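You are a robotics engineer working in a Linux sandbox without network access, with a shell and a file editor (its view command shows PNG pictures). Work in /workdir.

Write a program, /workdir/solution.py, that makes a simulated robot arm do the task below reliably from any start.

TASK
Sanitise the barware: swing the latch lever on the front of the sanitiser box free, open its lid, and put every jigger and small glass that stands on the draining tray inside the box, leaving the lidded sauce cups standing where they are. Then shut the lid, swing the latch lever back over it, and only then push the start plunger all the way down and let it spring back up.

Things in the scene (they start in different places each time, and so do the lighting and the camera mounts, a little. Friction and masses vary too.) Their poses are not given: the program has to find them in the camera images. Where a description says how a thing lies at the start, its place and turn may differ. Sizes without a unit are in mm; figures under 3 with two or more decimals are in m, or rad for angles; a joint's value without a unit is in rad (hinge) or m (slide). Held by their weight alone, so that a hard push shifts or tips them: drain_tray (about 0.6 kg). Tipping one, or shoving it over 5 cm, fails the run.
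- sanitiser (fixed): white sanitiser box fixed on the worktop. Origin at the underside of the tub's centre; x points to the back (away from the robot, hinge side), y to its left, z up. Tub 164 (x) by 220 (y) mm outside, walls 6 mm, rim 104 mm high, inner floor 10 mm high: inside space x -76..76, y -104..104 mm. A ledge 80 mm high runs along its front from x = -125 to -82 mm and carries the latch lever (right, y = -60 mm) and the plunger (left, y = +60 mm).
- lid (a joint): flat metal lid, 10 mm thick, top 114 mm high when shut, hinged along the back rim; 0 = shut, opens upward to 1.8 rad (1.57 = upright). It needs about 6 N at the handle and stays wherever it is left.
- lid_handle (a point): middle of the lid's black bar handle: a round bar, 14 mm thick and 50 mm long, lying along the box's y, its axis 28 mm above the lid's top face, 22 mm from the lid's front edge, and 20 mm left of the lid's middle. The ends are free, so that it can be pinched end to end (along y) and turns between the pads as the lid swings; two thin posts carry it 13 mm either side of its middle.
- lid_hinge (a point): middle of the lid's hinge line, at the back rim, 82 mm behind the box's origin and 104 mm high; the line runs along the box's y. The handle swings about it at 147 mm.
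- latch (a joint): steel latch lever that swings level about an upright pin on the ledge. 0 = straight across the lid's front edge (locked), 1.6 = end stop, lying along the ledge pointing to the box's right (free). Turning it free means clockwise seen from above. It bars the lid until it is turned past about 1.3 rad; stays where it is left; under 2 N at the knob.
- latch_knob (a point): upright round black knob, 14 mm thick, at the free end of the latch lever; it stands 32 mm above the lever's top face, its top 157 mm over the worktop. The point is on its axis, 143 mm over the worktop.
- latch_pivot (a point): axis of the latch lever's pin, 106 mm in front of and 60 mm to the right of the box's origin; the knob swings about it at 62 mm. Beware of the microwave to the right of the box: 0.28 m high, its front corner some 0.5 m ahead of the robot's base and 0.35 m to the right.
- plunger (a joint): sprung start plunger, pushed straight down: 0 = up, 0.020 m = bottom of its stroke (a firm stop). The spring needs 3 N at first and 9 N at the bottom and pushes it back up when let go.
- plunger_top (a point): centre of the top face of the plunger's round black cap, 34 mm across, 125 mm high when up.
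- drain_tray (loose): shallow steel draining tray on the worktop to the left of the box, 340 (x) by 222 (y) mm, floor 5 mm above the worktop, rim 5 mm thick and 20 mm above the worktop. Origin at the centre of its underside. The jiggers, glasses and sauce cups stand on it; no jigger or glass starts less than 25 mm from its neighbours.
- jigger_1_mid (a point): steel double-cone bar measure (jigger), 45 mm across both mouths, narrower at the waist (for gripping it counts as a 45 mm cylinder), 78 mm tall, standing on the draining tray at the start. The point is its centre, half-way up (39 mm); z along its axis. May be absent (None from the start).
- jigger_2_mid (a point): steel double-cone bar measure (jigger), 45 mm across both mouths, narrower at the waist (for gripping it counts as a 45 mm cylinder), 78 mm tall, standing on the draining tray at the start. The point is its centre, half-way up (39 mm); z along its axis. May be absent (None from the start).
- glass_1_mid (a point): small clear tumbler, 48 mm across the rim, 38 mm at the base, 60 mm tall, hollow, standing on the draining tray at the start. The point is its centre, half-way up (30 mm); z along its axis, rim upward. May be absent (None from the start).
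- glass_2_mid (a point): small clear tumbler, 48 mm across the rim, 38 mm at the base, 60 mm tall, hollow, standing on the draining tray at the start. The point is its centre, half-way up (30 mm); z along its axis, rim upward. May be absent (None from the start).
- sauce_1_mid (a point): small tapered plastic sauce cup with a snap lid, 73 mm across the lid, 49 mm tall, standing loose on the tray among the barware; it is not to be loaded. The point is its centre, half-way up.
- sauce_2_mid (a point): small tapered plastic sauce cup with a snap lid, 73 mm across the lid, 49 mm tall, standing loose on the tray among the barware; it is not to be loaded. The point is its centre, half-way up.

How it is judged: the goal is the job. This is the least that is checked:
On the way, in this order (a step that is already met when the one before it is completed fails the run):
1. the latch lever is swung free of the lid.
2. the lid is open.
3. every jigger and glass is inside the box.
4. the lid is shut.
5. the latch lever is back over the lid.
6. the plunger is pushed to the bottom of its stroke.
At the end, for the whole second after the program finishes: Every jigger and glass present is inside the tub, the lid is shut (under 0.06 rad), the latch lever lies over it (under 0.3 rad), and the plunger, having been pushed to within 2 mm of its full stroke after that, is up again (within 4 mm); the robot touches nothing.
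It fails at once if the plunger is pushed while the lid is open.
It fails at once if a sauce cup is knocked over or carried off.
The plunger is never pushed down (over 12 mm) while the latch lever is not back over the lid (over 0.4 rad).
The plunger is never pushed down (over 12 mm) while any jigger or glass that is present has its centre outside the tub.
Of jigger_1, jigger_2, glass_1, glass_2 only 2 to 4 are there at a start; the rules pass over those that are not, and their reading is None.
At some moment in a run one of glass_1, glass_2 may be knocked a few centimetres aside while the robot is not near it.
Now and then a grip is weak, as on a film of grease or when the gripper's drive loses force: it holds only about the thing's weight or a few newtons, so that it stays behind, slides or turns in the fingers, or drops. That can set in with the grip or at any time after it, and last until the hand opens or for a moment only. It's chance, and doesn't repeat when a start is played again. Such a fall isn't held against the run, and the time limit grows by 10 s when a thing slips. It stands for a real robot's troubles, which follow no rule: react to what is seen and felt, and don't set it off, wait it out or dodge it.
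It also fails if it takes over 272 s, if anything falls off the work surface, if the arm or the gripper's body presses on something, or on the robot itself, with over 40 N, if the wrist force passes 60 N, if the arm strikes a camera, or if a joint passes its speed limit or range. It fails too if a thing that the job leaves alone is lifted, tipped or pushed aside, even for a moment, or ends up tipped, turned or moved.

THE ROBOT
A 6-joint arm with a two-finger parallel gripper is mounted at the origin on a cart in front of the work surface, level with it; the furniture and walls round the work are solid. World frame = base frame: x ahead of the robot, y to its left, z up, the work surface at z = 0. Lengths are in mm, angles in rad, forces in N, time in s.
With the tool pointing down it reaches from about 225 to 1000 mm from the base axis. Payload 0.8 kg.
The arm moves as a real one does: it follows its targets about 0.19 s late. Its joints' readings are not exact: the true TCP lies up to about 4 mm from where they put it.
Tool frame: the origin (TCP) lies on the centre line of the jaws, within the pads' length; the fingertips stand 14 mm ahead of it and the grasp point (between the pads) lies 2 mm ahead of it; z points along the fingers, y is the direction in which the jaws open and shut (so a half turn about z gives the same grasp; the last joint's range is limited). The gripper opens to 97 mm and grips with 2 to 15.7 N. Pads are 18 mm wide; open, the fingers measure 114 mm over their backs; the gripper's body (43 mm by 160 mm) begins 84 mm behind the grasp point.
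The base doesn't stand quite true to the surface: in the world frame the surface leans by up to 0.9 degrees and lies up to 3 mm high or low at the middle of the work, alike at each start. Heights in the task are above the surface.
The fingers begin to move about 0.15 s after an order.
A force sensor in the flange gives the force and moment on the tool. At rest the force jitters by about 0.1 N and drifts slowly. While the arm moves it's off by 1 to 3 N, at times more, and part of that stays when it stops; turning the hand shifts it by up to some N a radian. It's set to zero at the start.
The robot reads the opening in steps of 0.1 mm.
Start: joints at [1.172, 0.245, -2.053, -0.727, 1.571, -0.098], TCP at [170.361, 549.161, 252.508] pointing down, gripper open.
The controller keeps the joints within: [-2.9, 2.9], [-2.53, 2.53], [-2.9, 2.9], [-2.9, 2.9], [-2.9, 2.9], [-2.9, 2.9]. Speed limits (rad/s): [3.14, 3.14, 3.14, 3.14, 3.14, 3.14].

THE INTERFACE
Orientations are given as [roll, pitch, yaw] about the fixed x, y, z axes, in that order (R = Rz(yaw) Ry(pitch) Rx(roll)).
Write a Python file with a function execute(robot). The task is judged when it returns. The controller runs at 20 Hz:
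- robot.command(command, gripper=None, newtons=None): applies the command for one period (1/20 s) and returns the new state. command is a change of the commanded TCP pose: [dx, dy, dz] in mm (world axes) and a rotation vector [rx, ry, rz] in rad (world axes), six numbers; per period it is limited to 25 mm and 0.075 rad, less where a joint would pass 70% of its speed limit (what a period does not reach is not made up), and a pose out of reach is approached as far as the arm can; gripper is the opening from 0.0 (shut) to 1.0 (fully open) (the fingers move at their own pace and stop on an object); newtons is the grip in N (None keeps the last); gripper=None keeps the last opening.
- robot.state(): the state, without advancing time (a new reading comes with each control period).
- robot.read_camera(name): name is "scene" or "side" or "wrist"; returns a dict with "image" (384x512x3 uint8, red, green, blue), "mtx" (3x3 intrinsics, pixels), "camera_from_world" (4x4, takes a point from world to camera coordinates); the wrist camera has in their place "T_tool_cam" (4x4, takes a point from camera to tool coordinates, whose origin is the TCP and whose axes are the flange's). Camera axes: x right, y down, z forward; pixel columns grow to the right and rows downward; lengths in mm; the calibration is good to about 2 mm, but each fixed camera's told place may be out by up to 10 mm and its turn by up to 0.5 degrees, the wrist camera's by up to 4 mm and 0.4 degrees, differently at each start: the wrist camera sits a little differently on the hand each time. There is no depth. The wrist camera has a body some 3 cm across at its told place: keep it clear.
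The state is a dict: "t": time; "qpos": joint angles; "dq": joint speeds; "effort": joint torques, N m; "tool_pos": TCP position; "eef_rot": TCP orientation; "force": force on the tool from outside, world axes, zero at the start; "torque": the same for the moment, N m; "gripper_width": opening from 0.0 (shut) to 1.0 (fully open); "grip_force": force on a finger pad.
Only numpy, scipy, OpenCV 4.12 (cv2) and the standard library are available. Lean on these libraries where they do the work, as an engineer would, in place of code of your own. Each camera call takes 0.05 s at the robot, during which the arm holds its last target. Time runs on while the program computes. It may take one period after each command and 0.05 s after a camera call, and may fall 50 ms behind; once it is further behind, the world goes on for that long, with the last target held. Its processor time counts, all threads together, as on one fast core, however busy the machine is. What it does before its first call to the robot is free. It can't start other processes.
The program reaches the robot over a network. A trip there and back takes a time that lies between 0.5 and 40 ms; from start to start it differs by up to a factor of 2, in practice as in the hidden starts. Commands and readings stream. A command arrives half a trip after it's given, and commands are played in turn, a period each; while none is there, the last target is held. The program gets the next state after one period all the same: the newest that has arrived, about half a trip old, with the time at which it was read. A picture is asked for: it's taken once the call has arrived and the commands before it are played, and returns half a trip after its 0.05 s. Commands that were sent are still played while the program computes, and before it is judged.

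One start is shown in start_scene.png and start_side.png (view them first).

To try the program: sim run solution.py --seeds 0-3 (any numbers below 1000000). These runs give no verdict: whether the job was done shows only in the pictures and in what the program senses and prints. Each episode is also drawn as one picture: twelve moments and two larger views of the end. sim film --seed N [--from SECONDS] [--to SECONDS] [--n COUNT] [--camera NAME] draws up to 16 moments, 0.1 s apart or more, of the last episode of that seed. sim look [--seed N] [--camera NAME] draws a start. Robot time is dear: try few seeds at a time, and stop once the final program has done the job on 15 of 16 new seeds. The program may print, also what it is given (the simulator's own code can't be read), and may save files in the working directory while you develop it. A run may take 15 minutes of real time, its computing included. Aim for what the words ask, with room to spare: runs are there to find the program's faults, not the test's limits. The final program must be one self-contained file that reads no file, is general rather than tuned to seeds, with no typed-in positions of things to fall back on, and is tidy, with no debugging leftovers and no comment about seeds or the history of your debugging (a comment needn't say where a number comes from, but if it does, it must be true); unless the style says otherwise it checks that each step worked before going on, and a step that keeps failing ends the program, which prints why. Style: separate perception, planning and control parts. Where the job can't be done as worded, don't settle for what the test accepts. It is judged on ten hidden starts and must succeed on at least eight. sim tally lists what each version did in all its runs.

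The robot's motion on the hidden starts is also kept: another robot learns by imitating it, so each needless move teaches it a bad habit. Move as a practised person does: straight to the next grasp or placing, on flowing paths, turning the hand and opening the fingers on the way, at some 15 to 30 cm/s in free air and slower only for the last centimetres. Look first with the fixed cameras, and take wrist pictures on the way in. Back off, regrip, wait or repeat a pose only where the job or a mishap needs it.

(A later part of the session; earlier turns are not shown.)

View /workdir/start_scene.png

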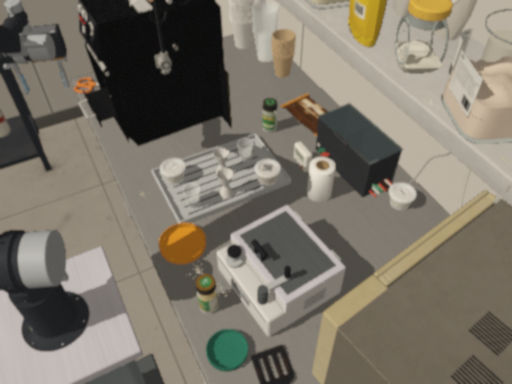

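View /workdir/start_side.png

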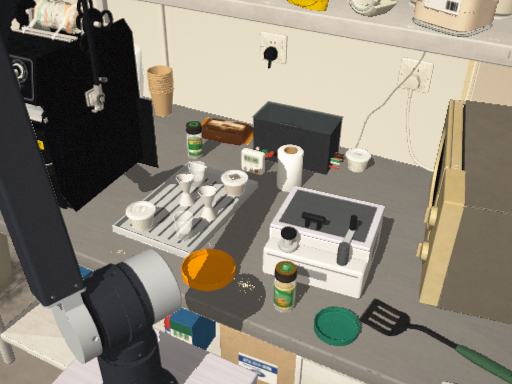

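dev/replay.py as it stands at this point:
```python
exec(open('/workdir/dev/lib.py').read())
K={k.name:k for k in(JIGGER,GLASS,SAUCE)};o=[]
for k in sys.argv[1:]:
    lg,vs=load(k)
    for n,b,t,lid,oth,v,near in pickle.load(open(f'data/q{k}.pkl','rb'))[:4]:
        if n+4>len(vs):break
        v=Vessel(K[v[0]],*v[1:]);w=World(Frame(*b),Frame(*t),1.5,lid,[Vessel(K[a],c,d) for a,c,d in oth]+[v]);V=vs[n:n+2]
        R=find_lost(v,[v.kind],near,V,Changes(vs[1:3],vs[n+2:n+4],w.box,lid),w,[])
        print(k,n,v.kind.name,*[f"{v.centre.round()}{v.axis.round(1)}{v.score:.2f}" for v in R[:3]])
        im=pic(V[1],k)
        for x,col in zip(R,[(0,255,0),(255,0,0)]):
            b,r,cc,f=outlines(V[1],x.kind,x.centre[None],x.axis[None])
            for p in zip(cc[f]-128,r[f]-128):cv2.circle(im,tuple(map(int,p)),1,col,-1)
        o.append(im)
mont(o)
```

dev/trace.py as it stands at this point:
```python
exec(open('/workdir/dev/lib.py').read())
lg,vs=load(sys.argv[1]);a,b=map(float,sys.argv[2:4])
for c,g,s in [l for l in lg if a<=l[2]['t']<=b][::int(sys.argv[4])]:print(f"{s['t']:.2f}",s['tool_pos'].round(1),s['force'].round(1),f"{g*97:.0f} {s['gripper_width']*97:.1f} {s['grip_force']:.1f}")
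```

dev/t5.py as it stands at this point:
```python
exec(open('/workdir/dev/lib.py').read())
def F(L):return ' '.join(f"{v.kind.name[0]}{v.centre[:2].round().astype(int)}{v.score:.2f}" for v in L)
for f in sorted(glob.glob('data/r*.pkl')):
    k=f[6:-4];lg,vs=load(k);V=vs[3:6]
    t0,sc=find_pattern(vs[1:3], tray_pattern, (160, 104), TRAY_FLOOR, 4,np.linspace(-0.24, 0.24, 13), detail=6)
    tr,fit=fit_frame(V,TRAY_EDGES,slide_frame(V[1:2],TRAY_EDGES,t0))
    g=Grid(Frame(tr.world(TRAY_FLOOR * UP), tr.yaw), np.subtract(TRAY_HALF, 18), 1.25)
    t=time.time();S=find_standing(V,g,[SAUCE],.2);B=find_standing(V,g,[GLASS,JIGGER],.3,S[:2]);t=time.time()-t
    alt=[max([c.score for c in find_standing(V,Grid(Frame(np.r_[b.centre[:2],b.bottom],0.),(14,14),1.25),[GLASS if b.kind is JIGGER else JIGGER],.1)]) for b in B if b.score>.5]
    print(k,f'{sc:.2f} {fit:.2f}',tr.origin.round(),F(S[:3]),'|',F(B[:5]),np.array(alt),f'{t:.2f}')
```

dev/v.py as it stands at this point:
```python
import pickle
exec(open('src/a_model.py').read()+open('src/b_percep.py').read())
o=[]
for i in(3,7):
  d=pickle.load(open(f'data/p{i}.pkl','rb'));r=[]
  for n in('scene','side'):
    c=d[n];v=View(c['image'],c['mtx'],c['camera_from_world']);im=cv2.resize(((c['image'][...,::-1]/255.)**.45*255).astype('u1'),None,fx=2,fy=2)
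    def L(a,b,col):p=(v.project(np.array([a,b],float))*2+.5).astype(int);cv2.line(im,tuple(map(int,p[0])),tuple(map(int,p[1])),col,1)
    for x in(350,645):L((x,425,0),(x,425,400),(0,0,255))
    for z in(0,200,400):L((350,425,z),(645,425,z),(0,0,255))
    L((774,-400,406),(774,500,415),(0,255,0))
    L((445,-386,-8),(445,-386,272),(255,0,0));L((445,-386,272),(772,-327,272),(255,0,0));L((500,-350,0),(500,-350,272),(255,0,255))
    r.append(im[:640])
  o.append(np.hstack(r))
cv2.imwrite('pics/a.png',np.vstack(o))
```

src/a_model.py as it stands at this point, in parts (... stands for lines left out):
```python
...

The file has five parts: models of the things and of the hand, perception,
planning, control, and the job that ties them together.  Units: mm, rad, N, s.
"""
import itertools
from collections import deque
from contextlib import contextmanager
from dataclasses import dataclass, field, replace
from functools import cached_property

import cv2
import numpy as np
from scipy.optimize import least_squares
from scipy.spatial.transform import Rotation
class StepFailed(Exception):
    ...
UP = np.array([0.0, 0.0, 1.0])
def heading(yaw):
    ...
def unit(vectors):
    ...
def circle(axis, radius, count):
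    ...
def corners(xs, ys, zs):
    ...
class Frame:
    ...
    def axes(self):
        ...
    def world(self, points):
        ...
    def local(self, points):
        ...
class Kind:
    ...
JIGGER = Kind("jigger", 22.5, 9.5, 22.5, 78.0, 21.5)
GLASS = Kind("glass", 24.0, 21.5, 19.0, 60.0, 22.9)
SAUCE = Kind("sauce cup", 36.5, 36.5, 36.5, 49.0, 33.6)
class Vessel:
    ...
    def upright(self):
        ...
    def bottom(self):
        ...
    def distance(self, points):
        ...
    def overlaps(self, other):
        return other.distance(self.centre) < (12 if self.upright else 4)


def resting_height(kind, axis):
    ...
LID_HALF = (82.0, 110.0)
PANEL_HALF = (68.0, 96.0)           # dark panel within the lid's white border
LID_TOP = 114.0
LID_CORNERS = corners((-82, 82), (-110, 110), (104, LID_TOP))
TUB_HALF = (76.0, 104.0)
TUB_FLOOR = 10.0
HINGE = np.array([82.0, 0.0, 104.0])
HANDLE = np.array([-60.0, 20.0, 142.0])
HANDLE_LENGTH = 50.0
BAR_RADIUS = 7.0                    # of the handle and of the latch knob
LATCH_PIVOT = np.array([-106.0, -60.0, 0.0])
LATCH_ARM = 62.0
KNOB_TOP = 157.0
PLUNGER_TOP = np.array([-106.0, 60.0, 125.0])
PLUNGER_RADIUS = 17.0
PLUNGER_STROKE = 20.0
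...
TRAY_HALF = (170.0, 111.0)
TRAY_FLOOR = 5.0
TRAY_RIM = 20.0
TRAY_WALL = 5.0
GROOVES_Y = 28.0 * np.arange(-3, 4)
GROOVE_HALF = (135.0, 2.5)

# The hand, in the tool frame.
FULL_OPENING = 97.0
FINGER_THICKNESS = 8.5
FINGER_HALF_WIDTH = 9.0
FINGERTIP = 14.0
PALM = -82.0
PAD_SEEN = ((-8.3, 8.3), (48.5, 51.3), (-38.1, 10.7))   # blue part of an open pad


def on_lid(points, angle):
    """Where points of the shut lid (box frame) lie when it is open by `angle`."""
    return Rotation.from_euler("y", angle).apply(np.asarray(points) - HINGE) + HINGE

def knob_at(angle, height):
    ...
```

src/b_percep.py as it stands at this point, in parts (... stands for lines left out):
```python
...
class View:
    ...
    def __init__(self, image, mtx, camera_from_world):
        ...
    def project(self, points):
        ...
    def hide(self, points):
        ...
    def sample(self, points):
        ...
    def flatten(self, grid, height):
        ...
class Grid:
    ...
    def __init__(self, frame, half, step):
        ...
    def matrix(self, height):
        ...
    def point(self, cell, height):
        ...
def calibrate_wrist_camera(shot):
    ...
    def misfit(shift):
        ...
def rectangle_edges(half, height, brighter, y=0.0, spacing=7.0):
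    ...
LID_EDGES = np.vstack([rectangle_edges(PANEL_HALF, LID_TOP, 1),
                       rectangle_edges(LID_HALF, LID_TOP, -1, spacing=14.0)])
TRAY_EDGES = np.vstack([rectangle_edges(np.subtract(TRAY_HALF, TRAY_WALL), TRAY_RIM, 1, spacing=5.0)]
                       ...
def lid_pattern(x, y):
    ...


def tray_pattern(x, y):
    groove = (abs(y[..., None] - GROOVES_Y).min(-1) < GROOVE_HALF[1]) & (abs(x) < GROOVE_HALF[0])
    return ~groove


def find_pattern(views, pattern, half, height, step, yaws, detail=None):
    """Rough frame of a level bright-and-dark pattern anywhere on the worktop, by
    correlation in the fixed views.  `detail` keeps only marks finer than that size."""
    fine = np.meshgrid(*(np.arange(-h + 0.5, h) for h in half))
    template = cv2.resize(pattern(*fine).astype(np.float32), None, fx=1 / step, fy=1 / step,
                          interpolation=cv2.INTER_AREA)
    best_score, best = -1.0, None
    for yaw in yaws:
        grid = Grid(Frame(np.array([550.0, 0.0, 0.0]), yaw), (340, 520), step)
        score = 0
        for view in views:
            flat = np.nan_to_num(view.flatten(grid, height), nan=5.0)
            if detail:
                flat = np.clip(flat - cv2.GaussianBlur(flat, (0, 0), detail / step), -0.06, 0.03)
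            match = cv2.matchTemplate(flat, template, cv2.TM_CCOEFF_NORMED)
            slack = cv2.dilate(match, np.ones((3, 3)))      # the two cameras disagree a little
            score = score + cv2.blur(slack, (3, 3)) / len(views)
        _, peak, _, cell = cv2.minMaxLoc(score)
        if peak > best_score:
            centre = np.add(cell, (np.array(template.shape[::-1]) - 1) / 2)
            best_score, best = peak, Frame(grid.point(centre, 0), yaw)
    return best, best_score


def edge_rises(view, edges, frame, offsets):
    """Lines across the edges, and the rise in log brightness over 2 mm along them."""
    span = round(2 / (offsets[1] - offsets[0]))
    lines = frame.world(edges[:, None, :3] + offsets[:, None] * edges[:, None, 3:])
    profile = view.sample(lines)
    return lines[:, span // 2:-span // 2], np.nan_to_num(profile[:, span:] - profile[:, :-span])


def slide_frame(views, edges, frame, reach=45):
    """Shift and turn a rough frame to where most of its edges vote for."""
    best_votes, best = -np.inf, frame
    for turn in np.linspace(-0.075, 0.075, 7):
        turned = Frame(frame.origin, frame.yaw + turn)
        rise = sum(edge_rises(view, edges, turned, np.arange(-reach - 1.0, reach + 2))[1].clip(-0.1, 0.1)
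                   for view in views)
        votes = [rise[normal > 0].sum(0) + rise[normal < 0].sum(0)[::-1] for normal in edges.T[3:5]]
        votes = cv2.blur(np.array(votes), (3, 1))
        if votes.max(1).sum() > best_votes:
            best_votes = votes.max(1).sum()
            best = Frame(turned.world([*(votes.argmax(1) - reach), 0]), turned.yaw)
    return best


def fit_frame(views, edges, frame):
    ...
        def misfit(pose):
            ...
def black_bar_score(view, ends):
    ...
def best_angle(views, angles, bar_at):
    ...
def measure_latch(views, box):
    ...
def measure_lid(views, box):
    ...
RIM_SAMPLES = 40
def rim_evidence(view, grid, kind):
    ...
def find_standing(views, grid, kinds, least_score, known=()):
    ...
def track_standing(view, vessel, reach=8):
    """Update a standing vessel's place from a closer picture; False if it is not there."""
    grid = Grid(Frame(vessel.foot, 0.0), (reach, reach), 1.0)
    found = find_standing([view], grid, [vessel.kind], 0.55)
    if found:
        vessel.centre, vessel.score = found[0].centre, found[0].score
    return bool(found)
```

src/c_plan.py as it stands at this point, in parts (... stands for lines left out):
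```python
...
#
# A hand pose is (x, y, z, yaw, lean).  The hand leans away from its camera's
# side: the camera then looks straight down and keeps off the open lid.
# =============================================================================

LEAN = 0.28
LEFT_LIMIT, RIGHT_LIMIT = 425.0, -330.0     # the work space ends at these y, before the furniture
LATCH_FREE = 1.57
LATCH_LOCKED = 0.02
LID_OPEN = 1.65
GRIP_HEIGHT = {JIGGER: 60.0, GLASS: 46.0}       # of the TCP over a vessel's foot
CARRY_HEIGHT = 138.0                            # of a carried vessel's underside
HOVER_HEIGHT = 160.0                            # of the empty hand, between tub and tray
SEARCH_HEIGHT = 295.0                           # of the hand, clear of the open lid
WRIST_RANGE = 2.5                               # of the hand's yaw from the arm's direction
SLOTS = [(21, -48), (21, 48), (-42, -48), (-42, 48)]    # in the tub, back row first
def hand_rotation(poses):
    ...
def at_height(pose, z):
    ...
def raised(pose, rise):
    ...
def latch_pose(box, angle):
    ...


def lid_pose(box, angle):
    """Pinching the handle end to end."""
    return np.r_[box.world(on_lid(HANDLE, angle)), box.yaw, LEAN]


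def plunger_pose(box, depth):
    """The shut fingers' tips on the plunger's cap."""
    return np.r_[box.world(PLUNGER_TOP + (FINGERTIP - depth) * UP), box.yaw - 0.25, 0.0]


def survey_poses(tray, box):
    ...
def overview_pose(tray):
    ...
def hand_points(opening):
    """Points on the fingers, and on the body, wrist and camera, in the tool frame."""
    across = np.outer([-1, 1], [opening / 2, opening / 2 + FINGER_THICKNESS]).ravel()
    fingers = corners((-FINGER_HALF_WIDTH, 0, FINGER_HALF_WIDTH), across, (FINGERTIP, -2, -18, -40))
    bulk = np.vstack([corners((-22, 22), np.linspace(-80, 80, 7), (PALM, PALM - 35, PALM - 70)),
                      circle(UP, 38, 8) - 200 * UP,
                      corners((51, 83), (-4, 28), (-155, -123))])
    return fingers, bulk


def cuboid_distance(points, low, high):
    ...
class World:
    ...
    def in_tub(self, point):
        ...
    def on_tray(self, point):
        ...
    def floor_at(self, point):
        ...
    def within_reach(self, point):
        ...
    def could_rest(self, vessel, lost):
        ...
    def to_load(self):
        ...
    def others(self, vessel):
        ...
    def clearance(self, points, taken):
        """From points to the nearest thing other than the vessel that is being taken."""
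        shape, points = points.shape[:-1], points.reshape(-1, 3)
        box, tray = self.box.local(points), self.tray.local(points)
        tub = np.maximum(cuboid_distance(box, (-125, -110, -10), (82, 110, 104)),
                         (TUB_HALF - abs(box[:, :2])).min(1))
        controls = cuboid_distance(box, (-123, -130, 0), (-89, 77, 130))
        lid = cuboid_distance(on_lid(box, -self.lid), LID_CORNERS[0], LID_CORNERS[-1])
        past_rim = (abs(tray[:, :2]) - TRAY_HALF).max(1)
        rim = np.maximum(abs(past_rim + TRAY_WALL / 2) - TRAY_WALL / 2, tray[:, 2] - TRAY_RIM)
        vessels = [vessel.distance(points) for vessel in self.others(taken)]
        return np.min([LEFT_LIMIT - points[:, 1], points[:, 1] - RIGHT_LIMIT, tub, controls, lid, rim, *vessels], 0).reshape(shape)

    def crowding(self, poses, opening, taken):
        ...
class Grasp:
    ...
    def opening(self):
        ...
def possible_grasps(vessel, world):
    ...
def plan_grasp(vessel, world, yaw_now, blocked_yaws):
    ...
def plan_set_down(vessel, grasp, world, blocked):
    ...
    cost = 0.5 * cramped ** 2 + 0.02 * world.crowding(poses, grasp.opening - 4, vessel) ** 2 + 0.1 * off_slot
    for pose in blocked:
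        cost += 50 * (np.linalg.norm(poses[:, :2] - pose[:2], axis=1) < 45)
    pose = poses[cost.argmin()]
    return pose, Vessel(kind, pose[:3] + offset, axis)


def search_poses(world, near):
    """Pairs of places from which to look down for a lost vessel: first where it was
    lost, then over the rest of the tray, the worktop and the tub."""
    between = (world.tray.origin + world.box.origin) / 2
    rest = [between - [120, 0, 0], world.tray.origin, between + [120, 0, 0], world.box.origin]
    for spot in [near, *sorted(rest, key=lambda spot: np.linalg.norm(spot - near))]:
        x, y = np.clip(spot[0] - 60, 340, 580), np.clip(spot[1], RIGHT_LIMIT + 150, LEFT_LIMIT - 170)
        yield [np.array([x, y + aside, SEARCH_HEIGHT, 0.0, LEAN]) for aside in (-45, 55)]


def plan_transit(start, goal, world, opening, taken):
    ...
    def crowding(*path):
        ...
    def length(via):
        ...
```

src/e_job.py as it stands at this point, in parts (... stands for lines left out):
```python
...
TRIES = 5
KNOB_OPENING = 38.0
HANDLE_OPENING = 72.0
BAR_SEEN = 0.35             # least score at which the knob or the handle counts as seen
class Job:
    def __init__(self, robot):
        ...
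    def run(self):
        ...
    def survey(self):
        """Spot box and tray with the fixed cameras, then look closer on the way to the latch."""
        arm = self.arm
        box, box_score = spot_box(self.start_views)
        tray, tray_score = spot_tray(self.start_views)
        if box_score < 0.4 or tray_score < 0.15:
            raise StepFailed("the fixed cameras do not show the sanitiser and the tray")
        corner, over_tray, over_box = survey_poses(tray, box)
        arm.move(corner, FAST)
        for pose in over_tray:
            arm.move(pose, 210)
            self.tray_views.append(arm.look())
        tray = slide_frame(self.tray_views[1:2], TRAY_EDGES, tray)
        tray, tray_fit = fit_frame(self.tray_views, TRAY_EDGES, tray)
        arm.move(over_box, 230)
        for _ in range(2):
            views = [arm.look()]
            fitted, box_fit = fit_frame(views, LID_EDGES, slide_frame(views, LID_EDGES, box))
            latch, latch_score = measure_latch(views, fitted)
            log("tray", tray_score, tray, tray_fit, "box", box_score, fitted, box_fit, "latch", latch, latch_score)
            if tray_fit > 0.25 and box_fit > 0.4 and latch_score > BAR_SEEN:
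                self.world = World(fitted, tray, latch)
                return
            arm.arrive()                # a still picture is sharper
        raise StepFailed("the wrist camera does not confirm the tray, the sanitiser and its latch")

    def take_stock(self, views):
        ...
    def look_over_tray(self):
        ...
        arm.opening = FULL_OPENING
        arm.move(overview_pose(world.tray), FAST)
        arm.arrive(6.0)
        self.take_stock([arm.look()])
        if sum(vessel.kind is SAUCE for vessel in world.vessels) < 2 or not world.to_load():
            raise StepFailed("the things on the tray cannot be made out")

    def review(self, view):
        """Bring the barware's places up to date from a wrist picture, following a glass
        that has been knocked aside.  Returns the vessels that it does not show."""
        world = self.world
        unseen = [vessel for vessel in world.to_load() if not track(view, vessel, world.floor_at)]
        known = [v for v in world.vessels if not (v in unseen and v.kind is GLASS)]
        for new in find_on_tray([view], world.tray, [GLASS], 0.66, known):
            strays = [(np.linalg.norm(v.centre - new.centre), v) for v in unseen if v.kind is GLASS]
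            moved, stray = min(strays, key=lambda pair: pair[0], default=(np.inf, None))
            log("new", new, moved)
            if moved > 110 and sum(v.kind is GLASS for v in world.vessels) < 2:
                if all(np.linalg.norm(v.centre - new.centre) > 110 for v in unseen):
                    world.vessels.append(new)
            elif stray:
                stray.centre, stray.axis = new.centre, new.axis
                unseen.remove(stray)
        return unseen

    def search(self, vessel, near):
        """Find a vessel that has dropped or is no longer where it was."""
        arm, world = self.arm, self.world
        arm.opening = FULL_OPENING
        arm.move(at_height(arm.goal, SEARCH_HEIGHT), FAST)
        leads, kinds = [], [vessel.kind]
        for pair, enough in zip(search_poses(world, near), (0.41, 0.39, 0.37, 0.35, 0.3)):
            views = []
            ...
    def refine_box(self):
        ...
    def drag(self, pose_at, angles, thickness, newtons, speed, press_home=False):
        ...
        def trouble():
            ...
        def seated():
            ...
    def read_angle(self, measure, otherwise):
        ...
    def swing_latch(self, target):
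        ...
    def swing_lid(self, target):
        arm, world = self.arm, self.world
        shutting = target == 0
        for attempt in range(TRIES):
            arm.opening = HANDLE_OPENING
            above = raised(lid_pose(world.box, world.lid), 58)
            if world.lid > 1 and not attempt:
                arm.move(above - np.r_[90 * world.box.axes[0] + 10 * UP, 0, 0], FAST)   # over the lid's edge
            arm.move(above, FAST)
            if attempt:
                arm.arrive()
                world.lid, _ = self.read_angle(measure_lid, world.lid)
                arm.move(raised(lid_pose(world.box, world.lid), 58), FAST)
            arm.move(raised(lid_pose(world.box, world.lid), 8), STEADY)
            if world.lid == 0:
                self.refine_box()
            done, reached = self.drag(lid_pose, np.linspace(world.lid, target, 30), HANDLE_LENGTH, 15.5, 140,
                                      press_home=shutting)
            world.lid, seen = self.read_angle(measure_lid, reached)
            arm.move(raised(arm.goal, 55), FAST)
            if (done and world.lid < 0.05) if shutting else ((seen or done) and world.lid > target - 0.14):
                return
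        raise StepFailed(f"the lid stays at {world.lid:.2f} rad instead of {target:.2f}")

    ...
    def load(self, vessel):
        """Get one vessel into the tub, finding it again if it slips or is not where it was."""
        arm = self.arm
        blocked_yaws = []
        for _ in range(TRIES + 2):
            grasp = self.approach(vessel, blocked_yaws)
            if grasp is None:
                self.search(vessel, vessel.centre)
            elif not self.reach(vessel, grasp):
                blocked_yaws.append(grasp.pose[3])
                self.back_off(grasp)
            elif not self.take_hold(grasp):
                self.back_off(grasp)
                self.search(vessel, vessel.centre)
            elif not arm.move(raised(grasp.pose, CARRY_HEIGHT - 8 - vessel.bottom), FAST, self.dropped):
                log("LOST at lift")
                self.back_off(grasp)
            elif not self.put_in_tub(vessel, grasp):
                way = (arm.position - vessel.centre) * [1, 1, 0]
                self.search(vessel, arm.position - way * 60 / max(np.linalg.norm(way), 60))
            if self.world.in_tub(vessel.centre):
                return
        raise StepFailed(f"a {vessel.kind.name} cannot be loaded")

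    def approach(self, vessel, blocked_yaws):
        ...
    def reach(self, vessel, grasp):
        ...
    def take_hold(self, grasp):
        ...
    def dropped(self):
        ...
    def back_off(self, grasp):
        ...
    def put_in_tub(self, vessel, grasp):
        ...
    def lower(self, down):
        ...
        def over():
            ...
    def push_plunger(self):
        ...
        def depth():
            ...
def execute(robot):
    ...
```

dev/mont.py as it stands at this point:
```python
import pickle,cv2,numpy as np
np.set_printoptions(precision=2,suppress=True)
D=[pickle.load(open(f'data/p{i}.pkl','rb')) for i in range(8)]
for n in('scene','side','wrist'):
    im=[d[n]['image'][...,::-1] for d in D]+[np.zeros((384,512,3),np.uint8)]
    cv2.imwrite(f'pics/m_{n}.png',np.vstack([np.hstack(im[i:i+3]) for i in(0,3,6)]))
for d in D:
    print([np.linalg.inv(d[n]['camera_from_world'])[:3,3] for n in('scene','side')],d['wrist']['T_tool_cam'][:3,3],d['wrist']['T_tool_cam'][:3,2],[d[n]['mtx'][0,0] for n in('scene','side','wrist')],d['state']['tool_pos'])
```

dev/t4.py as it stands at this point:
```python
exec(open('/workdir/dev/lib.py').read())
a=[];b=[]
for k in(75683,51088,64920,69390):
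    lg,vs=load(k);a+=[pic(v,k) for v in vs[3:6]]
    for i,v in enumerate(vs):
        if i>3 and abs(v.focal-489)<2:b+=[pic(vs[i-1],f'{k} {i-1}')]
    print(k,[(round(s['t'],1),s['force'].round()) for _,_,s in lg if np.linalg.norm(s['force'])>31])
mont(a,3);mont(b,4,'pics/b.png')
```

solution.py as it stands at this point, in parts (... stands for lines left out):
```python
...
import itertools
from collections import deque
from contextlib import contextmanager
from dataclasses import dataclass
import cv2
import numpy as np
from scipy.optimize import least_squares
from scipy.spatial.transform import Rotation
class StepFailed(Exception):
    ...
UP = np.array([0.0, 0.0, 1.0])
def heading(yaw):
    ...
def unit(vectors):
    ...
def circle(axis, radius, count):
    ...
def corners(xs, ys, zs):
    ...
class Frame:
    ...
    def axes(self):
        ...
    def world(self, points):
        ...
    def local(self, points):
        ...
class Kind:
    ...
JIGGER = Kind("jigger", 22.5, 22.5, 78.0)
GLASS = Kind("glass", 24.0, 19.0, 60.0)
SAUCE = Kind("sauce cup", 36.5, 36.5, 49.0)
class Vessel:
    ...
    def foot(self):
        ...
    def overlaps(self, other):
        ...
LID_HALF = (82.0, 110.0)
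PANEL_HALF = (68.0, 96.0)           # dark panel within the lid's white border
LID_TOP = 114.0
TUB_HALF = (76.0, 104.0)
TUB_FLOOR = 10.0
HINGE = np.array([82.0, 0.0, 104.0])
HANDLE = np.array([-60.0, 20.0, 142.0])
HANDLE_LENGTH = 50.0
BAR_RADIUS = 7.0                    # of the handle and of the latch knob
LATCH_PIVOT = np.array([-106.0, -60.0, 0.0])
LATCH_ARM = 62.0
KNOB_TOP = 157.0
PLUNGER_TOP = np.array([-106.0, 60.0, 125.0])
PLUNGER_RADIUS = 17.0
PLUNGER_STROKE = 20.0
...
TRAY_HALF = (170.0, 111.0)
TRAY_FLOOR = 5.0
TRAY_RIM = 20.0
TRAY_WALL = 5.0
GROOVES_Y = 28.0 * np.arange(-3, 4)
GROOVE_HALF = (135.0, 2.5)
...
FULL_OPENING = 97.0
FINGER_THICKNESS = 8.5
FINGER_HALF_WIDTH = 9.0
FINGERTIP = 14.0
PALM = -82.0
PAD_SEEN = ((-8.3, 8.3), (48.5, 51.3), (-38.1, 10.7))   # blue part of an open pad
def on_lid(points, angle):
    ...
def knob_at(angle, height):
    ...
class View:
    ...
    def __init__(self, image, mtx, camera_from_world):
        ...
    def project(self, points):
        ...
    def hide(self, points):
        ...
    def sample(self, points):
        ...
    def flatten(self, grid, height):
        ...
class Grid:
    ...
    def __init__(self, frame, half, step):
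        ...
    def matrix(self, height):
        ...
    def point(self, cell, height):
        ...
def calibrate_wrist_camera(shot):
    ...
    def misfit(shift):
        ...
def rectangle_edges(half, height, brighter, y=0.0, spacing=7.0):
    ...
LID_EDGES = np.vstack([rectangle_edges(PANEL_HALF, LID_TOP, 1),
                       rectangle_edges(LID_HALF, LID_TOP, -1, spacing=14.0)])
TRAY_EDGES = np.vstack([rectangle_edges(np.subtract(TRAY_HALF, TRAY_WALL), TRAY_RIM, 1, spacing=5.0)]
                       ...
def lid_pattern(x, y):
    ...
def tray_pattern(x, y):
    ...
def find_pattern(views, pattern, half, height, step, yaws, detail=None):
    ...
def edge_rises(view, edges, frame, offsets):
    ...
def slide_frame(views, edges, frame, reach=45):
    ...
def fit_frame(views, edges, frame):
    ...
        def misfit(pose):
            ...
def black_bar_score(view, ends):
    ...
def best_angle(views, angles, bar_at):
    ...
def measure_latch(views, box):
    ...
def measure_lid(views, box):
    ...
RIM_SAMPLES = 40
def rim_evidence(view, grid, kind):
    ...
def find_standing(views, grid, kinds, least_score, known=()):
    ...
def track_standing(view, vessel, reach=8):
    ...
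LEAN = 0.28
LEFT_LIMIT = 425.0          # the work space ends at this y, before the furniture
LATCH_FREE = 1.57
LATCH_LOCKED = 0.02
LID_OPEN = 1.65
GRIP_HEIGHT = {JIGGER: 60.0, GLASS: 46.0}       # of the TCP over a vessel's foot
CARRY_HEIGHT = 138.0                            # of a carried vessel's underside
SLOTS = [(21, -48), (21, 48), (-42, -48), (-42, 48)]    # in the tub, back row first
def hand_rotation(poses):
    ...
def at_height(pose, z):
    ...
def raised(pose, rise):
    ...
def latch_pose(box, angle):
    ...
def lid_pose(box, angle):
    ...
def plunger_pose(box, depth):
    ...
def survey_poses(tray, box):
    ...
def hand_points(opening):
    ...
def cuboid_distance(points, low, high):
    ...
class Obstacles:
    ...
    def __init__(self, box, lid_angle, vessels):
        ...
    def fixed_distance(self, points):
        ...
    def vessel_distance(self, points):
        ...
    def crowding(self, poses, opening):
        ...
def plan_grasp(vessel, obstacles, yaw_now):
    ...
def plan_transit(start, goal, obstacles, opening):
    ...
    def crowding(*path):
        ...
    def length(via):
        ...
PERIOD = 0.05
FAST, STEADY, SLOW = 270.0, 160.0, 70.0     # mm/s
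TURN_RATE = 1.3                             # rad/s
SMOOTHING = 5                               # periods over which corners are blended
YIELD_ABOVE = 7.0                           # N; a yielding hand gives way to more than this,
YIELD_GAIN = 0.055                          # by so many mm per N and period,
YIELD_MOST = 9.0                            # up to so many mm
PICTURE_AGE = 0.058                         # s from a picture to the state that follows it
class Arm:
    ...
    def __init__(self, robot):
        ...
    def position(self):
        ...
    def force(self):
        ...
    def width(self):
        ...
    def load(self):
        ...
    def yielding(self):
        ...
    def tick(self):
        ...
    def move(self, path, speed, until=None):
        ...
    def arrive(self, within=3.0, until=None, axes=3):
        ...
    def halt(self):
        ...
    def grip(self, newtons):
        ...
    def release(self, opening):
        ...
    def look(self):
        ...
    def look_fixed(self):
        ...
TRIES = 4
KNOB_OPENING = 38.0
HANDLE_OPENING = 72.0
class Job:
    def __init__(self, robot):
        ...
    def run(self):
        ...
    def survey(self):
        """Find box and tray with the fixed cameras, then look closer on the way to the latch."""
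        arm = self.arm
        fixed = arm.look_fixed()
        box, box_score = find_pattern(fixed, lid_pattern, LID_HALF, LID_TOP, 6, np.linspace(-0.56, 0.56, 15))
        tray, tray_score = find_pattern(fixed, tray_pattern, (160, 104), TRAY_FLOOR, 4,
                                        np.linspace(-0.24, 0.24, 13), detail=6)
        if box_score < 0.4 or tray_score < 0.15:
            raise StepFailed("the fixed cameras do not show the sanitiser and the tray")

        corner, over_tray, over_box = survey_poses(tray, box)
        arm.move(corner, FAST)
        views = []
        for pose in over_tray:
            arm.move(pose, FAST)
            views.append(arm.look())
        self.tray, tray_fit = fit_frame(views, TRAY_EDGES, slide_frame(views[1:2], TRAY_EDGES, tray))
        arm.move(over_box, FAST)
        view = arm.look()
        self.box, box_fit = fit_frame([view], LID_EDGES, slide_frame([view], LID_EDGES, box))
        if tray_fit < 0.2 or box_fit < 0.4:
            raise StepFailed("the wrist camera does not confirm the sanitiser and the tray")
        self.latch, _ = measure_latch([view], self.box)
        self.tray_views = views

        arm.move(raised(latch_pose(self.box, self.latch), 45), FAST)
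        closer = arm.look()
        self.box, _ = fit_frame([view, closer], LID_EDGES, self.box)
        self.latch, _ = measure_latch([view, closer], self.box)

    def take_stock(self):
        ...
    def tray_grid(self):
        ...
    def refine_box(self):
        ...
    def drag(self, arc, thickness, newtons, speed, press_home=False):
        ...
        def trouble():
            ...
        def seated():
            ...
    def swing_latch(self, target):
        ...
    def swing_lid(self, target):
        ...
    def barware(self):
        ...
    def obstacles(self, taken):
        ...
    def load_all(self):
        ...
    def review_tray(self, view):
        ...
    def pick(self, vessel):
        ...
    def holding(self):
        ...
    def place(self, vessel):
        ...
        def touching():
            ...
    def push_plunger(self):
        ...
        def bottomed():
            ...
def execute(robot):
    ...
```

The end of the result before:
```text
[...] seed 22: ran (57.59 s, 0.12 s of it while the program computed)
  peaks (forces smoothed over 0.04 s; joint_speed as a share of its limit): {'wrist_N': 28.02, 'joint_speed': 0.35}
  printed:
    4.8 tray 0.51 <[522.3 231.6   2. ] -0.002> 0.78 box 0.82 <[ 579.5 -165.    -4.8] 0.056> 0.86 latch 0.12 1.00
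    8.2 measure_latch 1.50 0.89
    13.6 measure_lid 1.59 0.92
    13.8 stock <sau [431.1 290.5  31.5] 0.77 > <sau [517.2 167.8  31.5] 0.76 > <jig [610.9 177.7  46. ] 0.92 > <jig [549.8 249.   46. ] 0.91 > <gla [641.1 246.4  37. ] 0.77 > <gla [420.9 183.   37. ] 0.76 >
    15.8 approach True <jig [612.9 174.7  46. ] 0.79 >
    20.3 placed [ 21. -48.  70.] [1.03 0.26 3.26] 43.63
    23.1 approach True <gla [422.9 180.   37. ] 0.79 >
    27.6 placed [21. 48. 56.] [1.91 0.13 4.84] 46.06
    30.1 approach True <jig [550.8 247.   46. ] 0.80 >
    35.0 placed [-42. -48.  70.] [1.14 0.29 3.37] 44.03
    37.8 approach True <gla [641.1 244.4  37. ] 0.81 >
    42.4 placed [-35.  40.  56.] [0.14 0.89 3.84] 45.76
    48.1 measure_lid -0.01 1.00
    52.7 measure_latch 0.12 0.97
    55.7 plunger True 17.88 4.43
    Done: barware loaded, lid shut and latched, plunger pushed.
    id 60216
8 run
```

```bash
cd /workdir; cat > dev/t10.py <<'E'
exec(open('/workdir/dev/lib.py').read())
R={f[6:-4]:load(f[6:-4]) for f in sorted(glob.glob('data/r*.pkl'))}
# shelf: mean brightness profile over the plane x=774 in both cameras
zs=np.arange(370,480,1.);P=np.array([[(774,y,z+.012*y) for y in range(-250,200,15)] for z in zs],float)
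for c in(1,2):
    e=[]
    for lg,vs in R.values():
        p=np.nanmedian(vs[c].sample(P),1);d=p[4:]-p[:-4];top=np.nanargmax(np.where(zs[2:-2]>428,d,-9));lo=np.nanargmax(np.where((zs[2:-2]<zs[top]-12),abs(d),-9));e.append((zs[lo+2],zs[top+2],*vs[c].eye[[0,2]]))
    print(np.median(e,0),np.std(e,0))
for k,(lg,vs) in R.items():
    V=vs[3:6];tr,fit=fit_frame(V,TRAY_EDGES,Frame(np.array([521,230,0.]),0.));S=find_on_tray(V,tr,[SAUCE],.45)[:2]
    s=vs[2];f=slide_frame([s],TRAY_EDGES,tr,24);s.matrix=s.matrix.copy();s.matrix[:,3]+=s.matrix[:,:3]@(f.origin-tr.origin)
    F=lambda L:' '.join(f"{v.kind.name[0]}{v.score:.2f}" for v in L[:5])
    print(k,[round(spot_box(w)[1],2) for w in(vs[1:2],vs[2:3])],F(find_on_tray(V,tr,[GLASS,JIGGER],.25,S)),'|',F(find_on_tray(V+[s],tr,[GLASS,JIGGER],.25,S)),'|',round(f.yaw-tr.yaw,3))
g=lambda k,*a:[pic(R[str(k)][1][i],k) for i in a]
mont(g(67924,1,2,10)+g(54427,3,4,5)+g(63688,5)+g(61038,10)+g(54427,11),3)
E
python3 dev/t10.py 2>&1 | grep -v -i warn; python3 dev/trace.py 61038 10.5 13.2 4
```

View /workdir/pics/a.png

```text
[ 412.    451.    168.4  1013.32] [ 7.48  7.4  12.01 11.71]
[ 420.    461.   -448.67  849.3 ] [ 6.27  6.17 11.43 12.13]
54427 [0.87, 0.81] g0.79 j0.75 j0.53 g0.34 g0.32 | g0.71 j0.68 j0.58 j0.38 g0.32 | 0.025
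60216 [0.87, 0.8] j0.92 j0.91 g0.77 g0.77 g0.34 | j0.77 j0.75 g0.63 g0.57 j0.40 | 0.0
61038 [0.85, 0.78] j0.90 j0.90 g0.72 g0.34 g0.30 | j0.89 j0.84 g0.68 j0.40 j0.34 | 0.025
62573 [0.84, 0.77] j0.84 j0.81 g0.77 g0.76 g0.28 | g0.63 j0.61 j0.60 g0.57 g0.34 | 0.0
63371 [0.86, 0.8] j0.97 g0.88 g0.87 j0.85 g0.33 | j0.90 j0.83 g0.82 g0.81 j0.37 | 0.0
63688 [0.9, 0.78] j0.90 j0.88 g0.86 g0.84 g0.35 | j0.79 g0.78 j0.76 g0.75 j0.38 | 0.0
64920 [0.85, 0.78] j0.90 j0.85 g0.80 g0.77 g0.31 | j0.68 g0.63 j0.62 g0.61 g0.30 | 0.0
66106 [0.91, 0.82] j0.86 j0.81 g0.73 g0.71 g0.35 | j0.62 g0.60 j0.60 g0.54 g0.37 | 0.0
66179 [0.85, 0.8] g0.82 g0.82 j0.77 j0.77 g0.30 | g0.78 g0.76 j0.73 j0.68 g0.30 | 0.0
66790 [0.84, 0.81] j0.91 g0.80 g0.28 g0.28 g0.28 | j0.73 j0.52 j0.38 j0.37 j0.35 | 0.0
67924 [0.86, 0.63] j0.98 g0.90 g0.82 g0.30 g0.29 | j0.77 g0.67 g0.64 g0.29 g0.29 | 0.0
68258 [0.84, 0.77] j0.83 g0.80 g0.69 j0.41 g0.32 | j0.75 g0.74 g0.66 j0.39 j0.34 | 0.0
68862 [0.9, 0.81] j0.92 g0.79 j0.36 g0.29 g0.29 | j0.73 g0.65 j0.34 g0.28 g0.27 | 0.0
69056 [0.93, 0.82] j0.85 g0.81 g0.77 j0.73 j0.34 | j0.80 g0.75 j0.74 g0.72 j0.39 | 0.0
69496 [0.84, 0.75] j0.79 g0.68 g0.60 j0.33 g0.32 | j0.60 g0.52 j0.44 j0.27 g0.26 | 0.0
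74884 [0.79, 0.72] g0.89 j0.88 j0.86 g0.83 g0.33 | g0.76 j0.74 g0.73 j0.70 g0.29 | 0.0
75683 [0.92, 0.84] j0.95 j0.91 g0.84 g0.36 g0.31 | j0.74 j0.72 g0.68 g0.31 g0.26 | 0.0
10.54 [495.4 -42.3 139.6] [-1.1 -2.8  4.2] 0 50.1 15.5
10.74 [497.3 -42.5 146.5] [  4.4  -3.1 -10. ] 0 50.1 15.5
10.94 [504.1 -43.  164.1] [-11.5  -0.7  -3.4] 0 50.1 15.5
11.14 [515.2 -43.9 182.5] [-30.6   0.6   9.3] 0 50.1 15.5
11.34 [535.3 -45.5 204.1] [-24.7   3.7  11.2] 0 50.1 15.4
11.54 [558.3 -47.1 222.5] [-15.2   3.    8. ] 0 50.1 15.5
11.74 [581.6 -48.7 235.5] [-8.8  0.4 -2.3] 0 50.1 15.5
11.94 [611.5 -50.7 244.7] [-10.    2.5   3.9] 0 50.1 15.5
12.14 [641.1 -52.6 247.3] [-8.4  2.7  6.4] 0 50.1 15.5
12.34 [664.9 -54.1 244.9] [-7.4  2.4  6.9] 0 50.1 15.5
12.54 [678.2 -54.9 241.9] [-5.5  2.6  6.7] 0 50.1 15.5
12.74 [682.  -55.1 240.7] [-5.6  2.   5.5] 72 50.1 15.5
12.94 [682.1 -55.1 238.8] [-3.2  2.5 -0.2] 72 55.2 0.0
```

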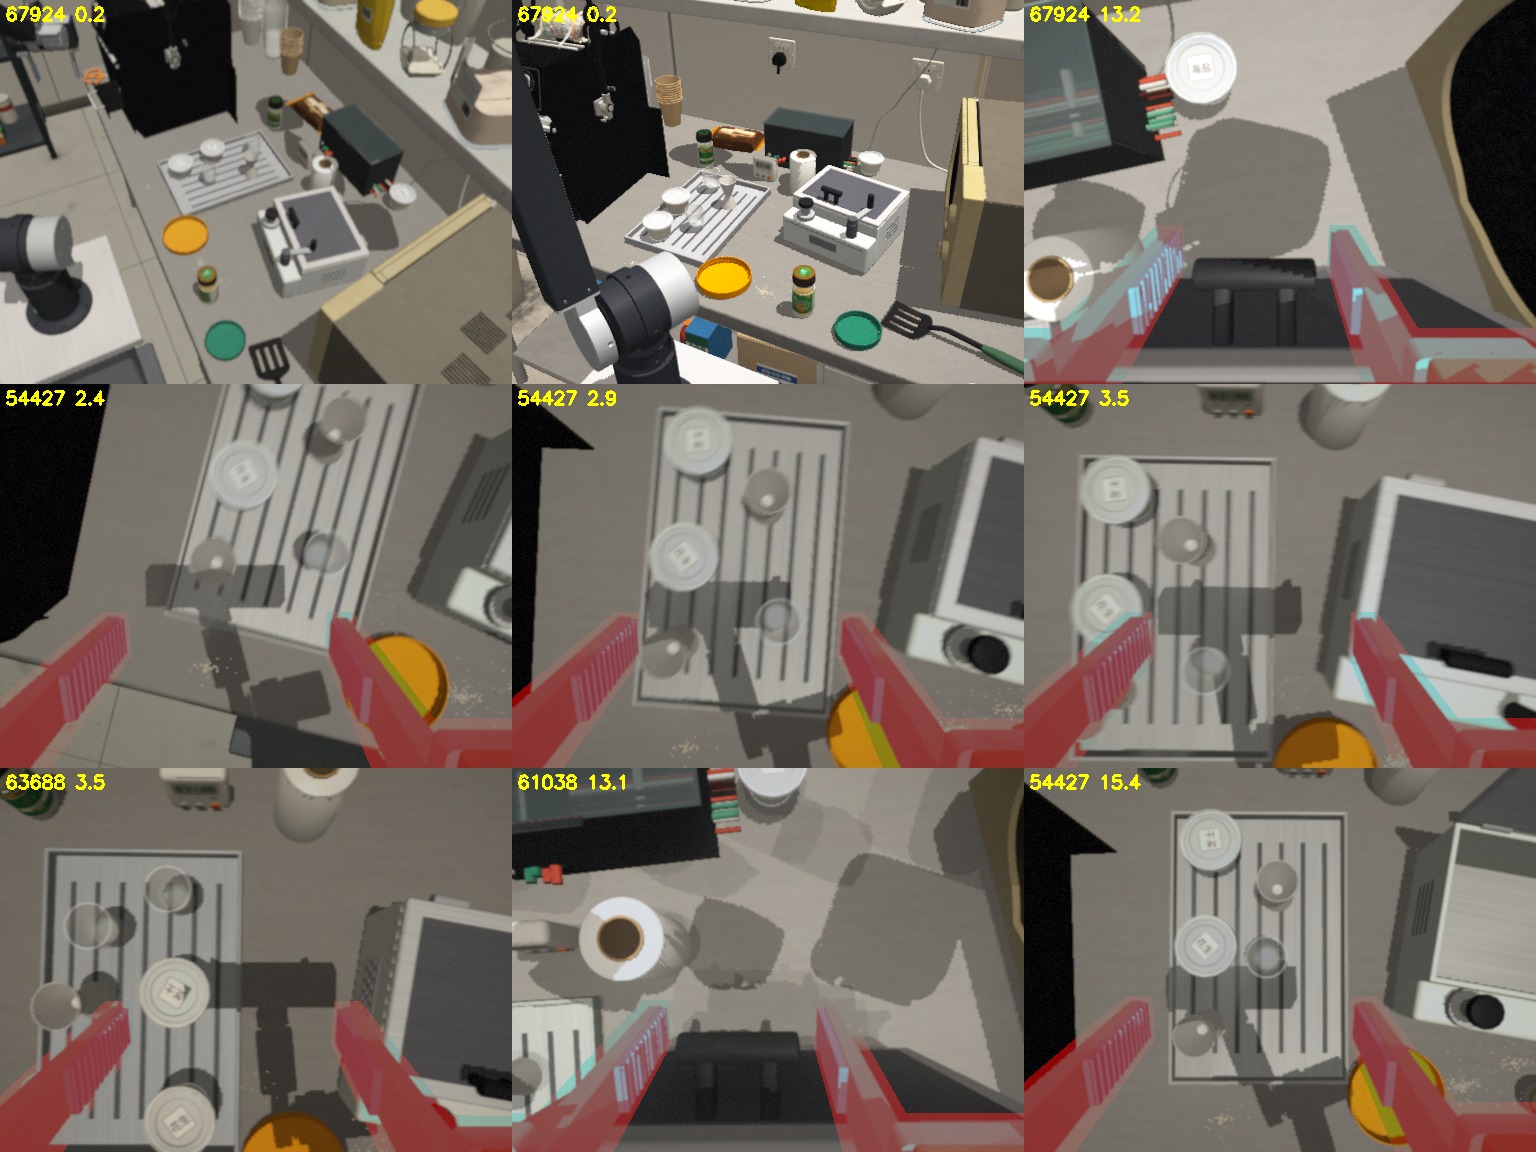

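```bash
cd /workdir; python3 - <<'E'
s=open('src/a_model.py').read().replace("(12 if self.upright else 4)","(18 if self.upright else 4)");open('src/a_model.py','w').write(s)
s=open('src/b_percep.py').read()
i=s.index("def darkness");j=s.index("def find_lost");s=s[:i]+s[j:]
s=s.replace('''            if kind is GLASS:
                lead.score -= np.clip(np.mean([darkness(view, lead.centre) for view in views]) - 0.12, 0, 0.12)
''','').replace('''unsupported, at a place already `tried`, or,
    for a glass, as dark as a shadow."""''','''unsupported, at a place already `tried`, or in
    the tub, where no grasp will confirm it."""''').replace("                           + 0.06 * sum(","                           + 0.04 * world.in_tub(lead.centre)\n                           + 0.06 * sum(")
s=s.replace('''            if other.upright and track(view, replace(other), world.floor_at):
                view.hide(other.centre + other.kind.height / 2 * UP + circle(UP, other.kind.rim_radius + 2, 16))''','''            if other.upright and track(view, other, world.floor_at, reach=22):
                view.hide(other.centre + other.kind.height / 2 * UP + circle(UP, other.kind.rim_radius, 16))''')
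s=s.replace("def track(view, vessel, floor_at):","def track(view, vessel, floor_at, reach=10):").replace("(10, 10), 1.0)","(reach, reach), 1.0)")
s=s.replace("np.pad(np.isfinite(self.grey), 2 * TILE)","np.pad(cv2.erode(np.uint8(np.isfinite(self.grey)), np.ones((7, 7))), 2 * TILE)")
s=s.replace("step, yaws, detail=None):","step, yaws, slack, detail=None):").replace('''correlation in the fixed views.  `detail` keeps only marks finer than that size."""''','''correlation in the fixed views, which may disagree by `slack` cells.  `detail` keeps
    only marks finer than that size."""''').replace('''            slack = cv2.dilate(match, np.ones((3, 3)))      # the two cameras disagree a little
            score = score + cv2.blur(slack, (3, 3)) / len(views)''','''            score = score + cv2.blur(cv2.dilate(match, np.ones((slack, slack))), (slack, slack)) / len(views)''').replace("0.56, 15))","0.56, 15), 5)").replace("0.24, 13), 6)","0.24, 13), 5, 6)")
s=s.replace('''    candidates = [vessel for kind in kinds for vessel in find_standing(views, grid, kind, least_score)]''','''    candidates = [vessel for kind in kinds
                  for vessel in find_standing(views, grid, kind, least_score - TINT_WEIGHT * (kind is JIGGER))]''').replace("-0.12, 0.12)\n    return distinct(candidates, known)","-TINT_WEIGHT, TINT_WEIGHT)\n    return distinct([vessel for vessel in candidates if vessel.score > least_score], known)").replace("RING_SAMPLES = 40\n","RING_SAMPLES = 40\nTINT_WEIGHT = 0.13          # most that its tint adds to a jigger's score, or takes from it\n")
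s=s.replace("frame, reach=45)","frame, reach)")
open('src/b_percep.py','w').write(s)
s=open('src/a_model.py').read().replace(", field, replace",", field");open('src/a_model.py','w').write(s)

s=open('src/c_plan.py').read()
s=s.replace("LATCH_FREE =","SHELF_FRONT, SHELF_UNDERSIDE = 760.0, 420.0  # and under a shelf, beyond this x\nLATCH_FREE =")
s=s.replace('''def plunger_pose''','''def over_handle(box, angle, rise):
    """Above the handle, leaning further back if the camera would come near the shelf."""
    pose = raised(lid_pose(box, angle), rise)
    camera_x = pose[0] + hand_rotation(pose).apply(CAMERA)[0]
    pose[4] += np.clip((camera_x + 28 - SHELF_FRONT) / np.linalg.norm(CAMERA), 0, 0.35)
    return pose


def plunger_pose''').replace("corners((51, 83), (-4, 28), (-155, -123))","CAMERA + corners(*[(-16, 16)] * 3)")
s=s.replace('''        return np.min([LEFT_LIMIT - points[:, 1], points[:, 1] - RIGHT_LIMIT, tub, controls, lid, rim, *vessels], 0)''','''        x, y, z = points.T
        furniture = [LEFT_LIMIT - y, y - RIGHT_LIMIT, np.maximum(SHELF_FRONT - x, SHELF_UNDERSIDE - z)]
        return np.min([tub, controls, lid, rim, *vessels, *furniture], 0)''')
open('src/c_plan.py','w').write(s)
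s=open('src/a_model.py').read().replace("PAD_SEEN =","CAMERA = np.array([67.0, 12.0, -139.0])\nPAD_SEEN =");open('src/a_model.py','w').write(s)

s=open('src/e_job.py').read()
s=s.replace("TRAY_EDGES, tray)\n        tray, tray_fit","TRAY_EDGES, tray, 75)\n        tray, tray_fit").replace("slide_frame(views, LID_EDGES, box)","slide_frame(views, LID_EDGES, box, 40)").replace("box_score < 0.4","box_score < 0.35")
s=s.replace("raised(lid_pose(world.box, world.lid), 58)","over_handle(world.box, world.lid, 58)").replace("raised(lid_pose(world.box, world.lid), 8)","over_handle(world.box, world.lid, 14)").replace("            arm.move(raised(arm.goal, 55), FAST)","            arm.move([over_handle(world.box, reached, rise) for rise in (14, 55)], FAST)").replace("world.lid > target - 0.14","world.lid > target - 0.18")
i=s.index("    def review");j=s.index("    def search")
s=s[:i]+'''    def review(self, view):
        """Bring the barware's places up to date from a wrist picture, following any that
        has been knocked aside.  Returns the vessels that the picture does not show."""
        world = self.world
        unseen = [vessel for vessel in world.to_load() if not track(view, vessel, world.floor_at)]
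        known = [vessel for vessel in world.vessels if vessel not in unseen]
        for new in find_on_tray([view], world.tray, [JIGGER, GLASS], 0.68, known):
            log("new", new)
            if any(new.overlaps(vessel) and vessel.kind is not new.kind for vessel in unseen):
                continue
            moved = {v: np.linalg.norm(v.centre - new.centre) for v in unseen if v.kind is new.kind}
            stray = min(moved, key=moved.get, default=None)
            if sum(v.kind is new.kind for v in world.vessels) < 2 and (stray is None or moved[stray] > 120):
                log("ADDED")
                world.vessels.append(new)
            elif stray:
                stray.centre, stray.axis = new.centre, new.axis
                unseen.remove(stray)
        return unseen

'''+s[j:]
s=s.replace('''                way = (arm.position - vessel.centre) * [1, 1, 0]
                self.search(vessel, arm.position - way * 60 / max(np.linalg.norm(way), 60))
''','''                carried = (arm.position - vessel.centre) * [1, 1, 0]
                if np.linalg.norm(carried) < 15:
                    self.back_off(grasp)
                else:
                    self.search(vessel, arm.position - carried * min(60 / np.linalg.norm(carried), 1))
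''')
open('src/e_job.py','w').write(s)
E
cat > dev/t11.py <<'E'
exec(open('/workdir/dev/lib.py').read())
R={f[6:-4]:load(f[6:-4])[1] for f in sorted(glob.glob('data/r*.pkl'))}
fx=lambda c:View(c['image'],c['mtx'],c['camera_from_world'])
FV=[v[1:3] for v in R.values()]+[[fx(d['scene']),fx(d['side'])] for d in(pickle.load(open(f'data/p{i}.pkl','rb')) for i in(0,2))]
for V in FV:
    t=time.time();b,bs=spot_box(V);tr,ts=spot_tray(V);print(b.origin.round(),round(bs,2),tr.origin.round(),round(tr.yaw,2),round(ts,2),round(time.time()-t,2))
v=R['63688'][5];tr=Frame(np.array([523,230,1.4]),-.013)
print([(x.centre.round(),round(x.score,2)) for x in find_on_tray([v],tr,[GLASS],.5)])
g=Grid(Frame(np.array([534.6,254.8,6.4]),0.),(70,70),.25);im=np.nan_to_num((np.exp(v.flatten(g,60))-40)*1.6).clip(0,255).astype('u1');cv2.circle(im,(280,280),92,255,1);cv2.imwrite('pics/b.png',im)
E
python3 dev/t11.py; python3 dev/replay.py 75683 64920 69056
```

View /workdir/pics/b.png

```text
[534. -64.   0.] 0.79 [516. 238.   0.] 0.0 0.59 0.07
[ 563. -167.    0.] 0.82 [516. 234.   0.] 0.0 0.53 0.07
[557. -61.   0.] 0.82 [528. 234.   0.] 0.0 0.53 0.07
[583. -60.   0.] 0.76 [528. 246.   0.] 0.0 0.43 0.07
[569. -70.   0.] 0.83 [516. 238.   0.] 0.0 0.46 0.09
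[ 519. -117.    0.] 0.81 [528. 246.   0.] 0.0 0.44 0.11
[525. -81.   0.] 0.78 [516. 214.   0.] 0.0 0.56 0.1
[ 589. -111.    0.] 0.85 [532. 214.   0.] 0.0 0.61 0.11
[ 544. -162.    0.] 0.81 [524. 226.   0.] 0.0 0.56 0.1
[ 562. -151.    0.] 0.79 [516. 226.   0.] 0.0 0.46 0.11
[ 615. -126.    0.] 0.52 [512. 218.   0.] 0.0 0.51 0.1
[603. -95.   0.] 0.8 [520. 210.   0.] 0.0 0.49 0.11
[ 534. -101.    0.] 0.84 [512. 226.   0.] 0.0 0.56 0.11
[534. -88.   0.] 0.86 [516. 218.   0.] 0.0 0.45 0.11
[561. -83.   0.] 0.75 [516. 230.   0.] 0.0 0.55 0.13
[ 550. -132.    0.] 0.74 [524. 230.   0.] 0.0 0.51 0.12
[ 568. -155.    0.] 0.85 [524. 246.   0.] 0.0 0.61 0.13
[572. -86.   0.] 0.72 [512. 242.   0.] 0.0 0.43 0.12
[ 552. -127.    0.] 0.71 [520. 234.   0.] 0.0 0.49 0.12
[(array([600., 267.,  36.]), 0.86), (array([636., 189.,  36.]), 0.84), (array([521., 298.,  36.]), 0.79), (array([535., 255.,  36.]), 0.79), (array([532., 184.,  36.]), 0.73), (array([408., 173.,  36.]), 0.66)]
75683 13 jigger [606. 196.  36.][0.8 0.5 0.3]0.46 [593. 239.  35.][-0.7  0.7  0. ]0.34 [658. -24.  27.][-0.9  0.2 -0.3]0.29
75683 17 jigger [603. 197.  28.][0.8 0.5 0. ]0.46 [606. 220.  51.][-0.4 -0.4  0.8]0.39 [642. 218.  31.][ 1.   0.2 -0.1]0.34
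75683 25 glass [577.  12.  20.][-1.   0.2 -0.1]0.54 [574. -27.  37.][-0.6  0.1  0.8]0.36 [640. -20.  20.][-1.   0.2 -0.1]0.31
64920 13 jigger [614.  59.  20.][-0.1  1.   0.1]0.53 [562. 206.  44.][0. 0. 1.]0.30 [499.  56.  49.][ 0.5 -0.3  0.8]0.30
64920 21 glass [546. 233.  34.][-0. -0. -1.]0.40 [651.  16.  35.][-0.1  0.4  0.9]0.34 [476. 176.  27.][ 1.   0.1 -0.1]0.33
64920 32 jigger [548. 252.  42.][0. 0. 1.]0.31 [411. 224.  34.][ 1.   0.  -0.2]0.31 [543. 223.  32.][ 0.  1. -0.]0.25
64920 36 jigger [551. 246.  43.][0. 0. 1.]0.31 [503. 248.  30.][ 1.  -0.1 -0.1]0.25 [357. 287.  33.][ 0.5  0.8 -0.2]0.22
69056 13 glass [650. 164.  34.][-0. -0. -1.]0.54 [663.  42.  22.][ 0.9  0.4 -0.1]0.37 [600. 191.  29.][ 0.  -1.  -0.1]0.36
69056 21 glass [594. 237.  31.][ 0.9 -0.3  0.2]0.44 [452. 265.  37.][-0. -0. -1.]0.39 [466. 213.  36.][1.  0.1 0. ]0.38
69056 25 glass [557. -96.  31.][-0. -0. -1.]0.39 [394. 254.  43.][ 0.3 -0.5  0.8]0.37 [593. 239.  30.][-1.   0.2 -0.1]0.37
69056 32 glass [594. 237.  30.][ 1.  -0.3  0.1]0.45 [441. 189.  34.][-0. -0. -1.]0.39 [451. 137.  35.][ 0.9 -0.1 -0.4]0.36
```

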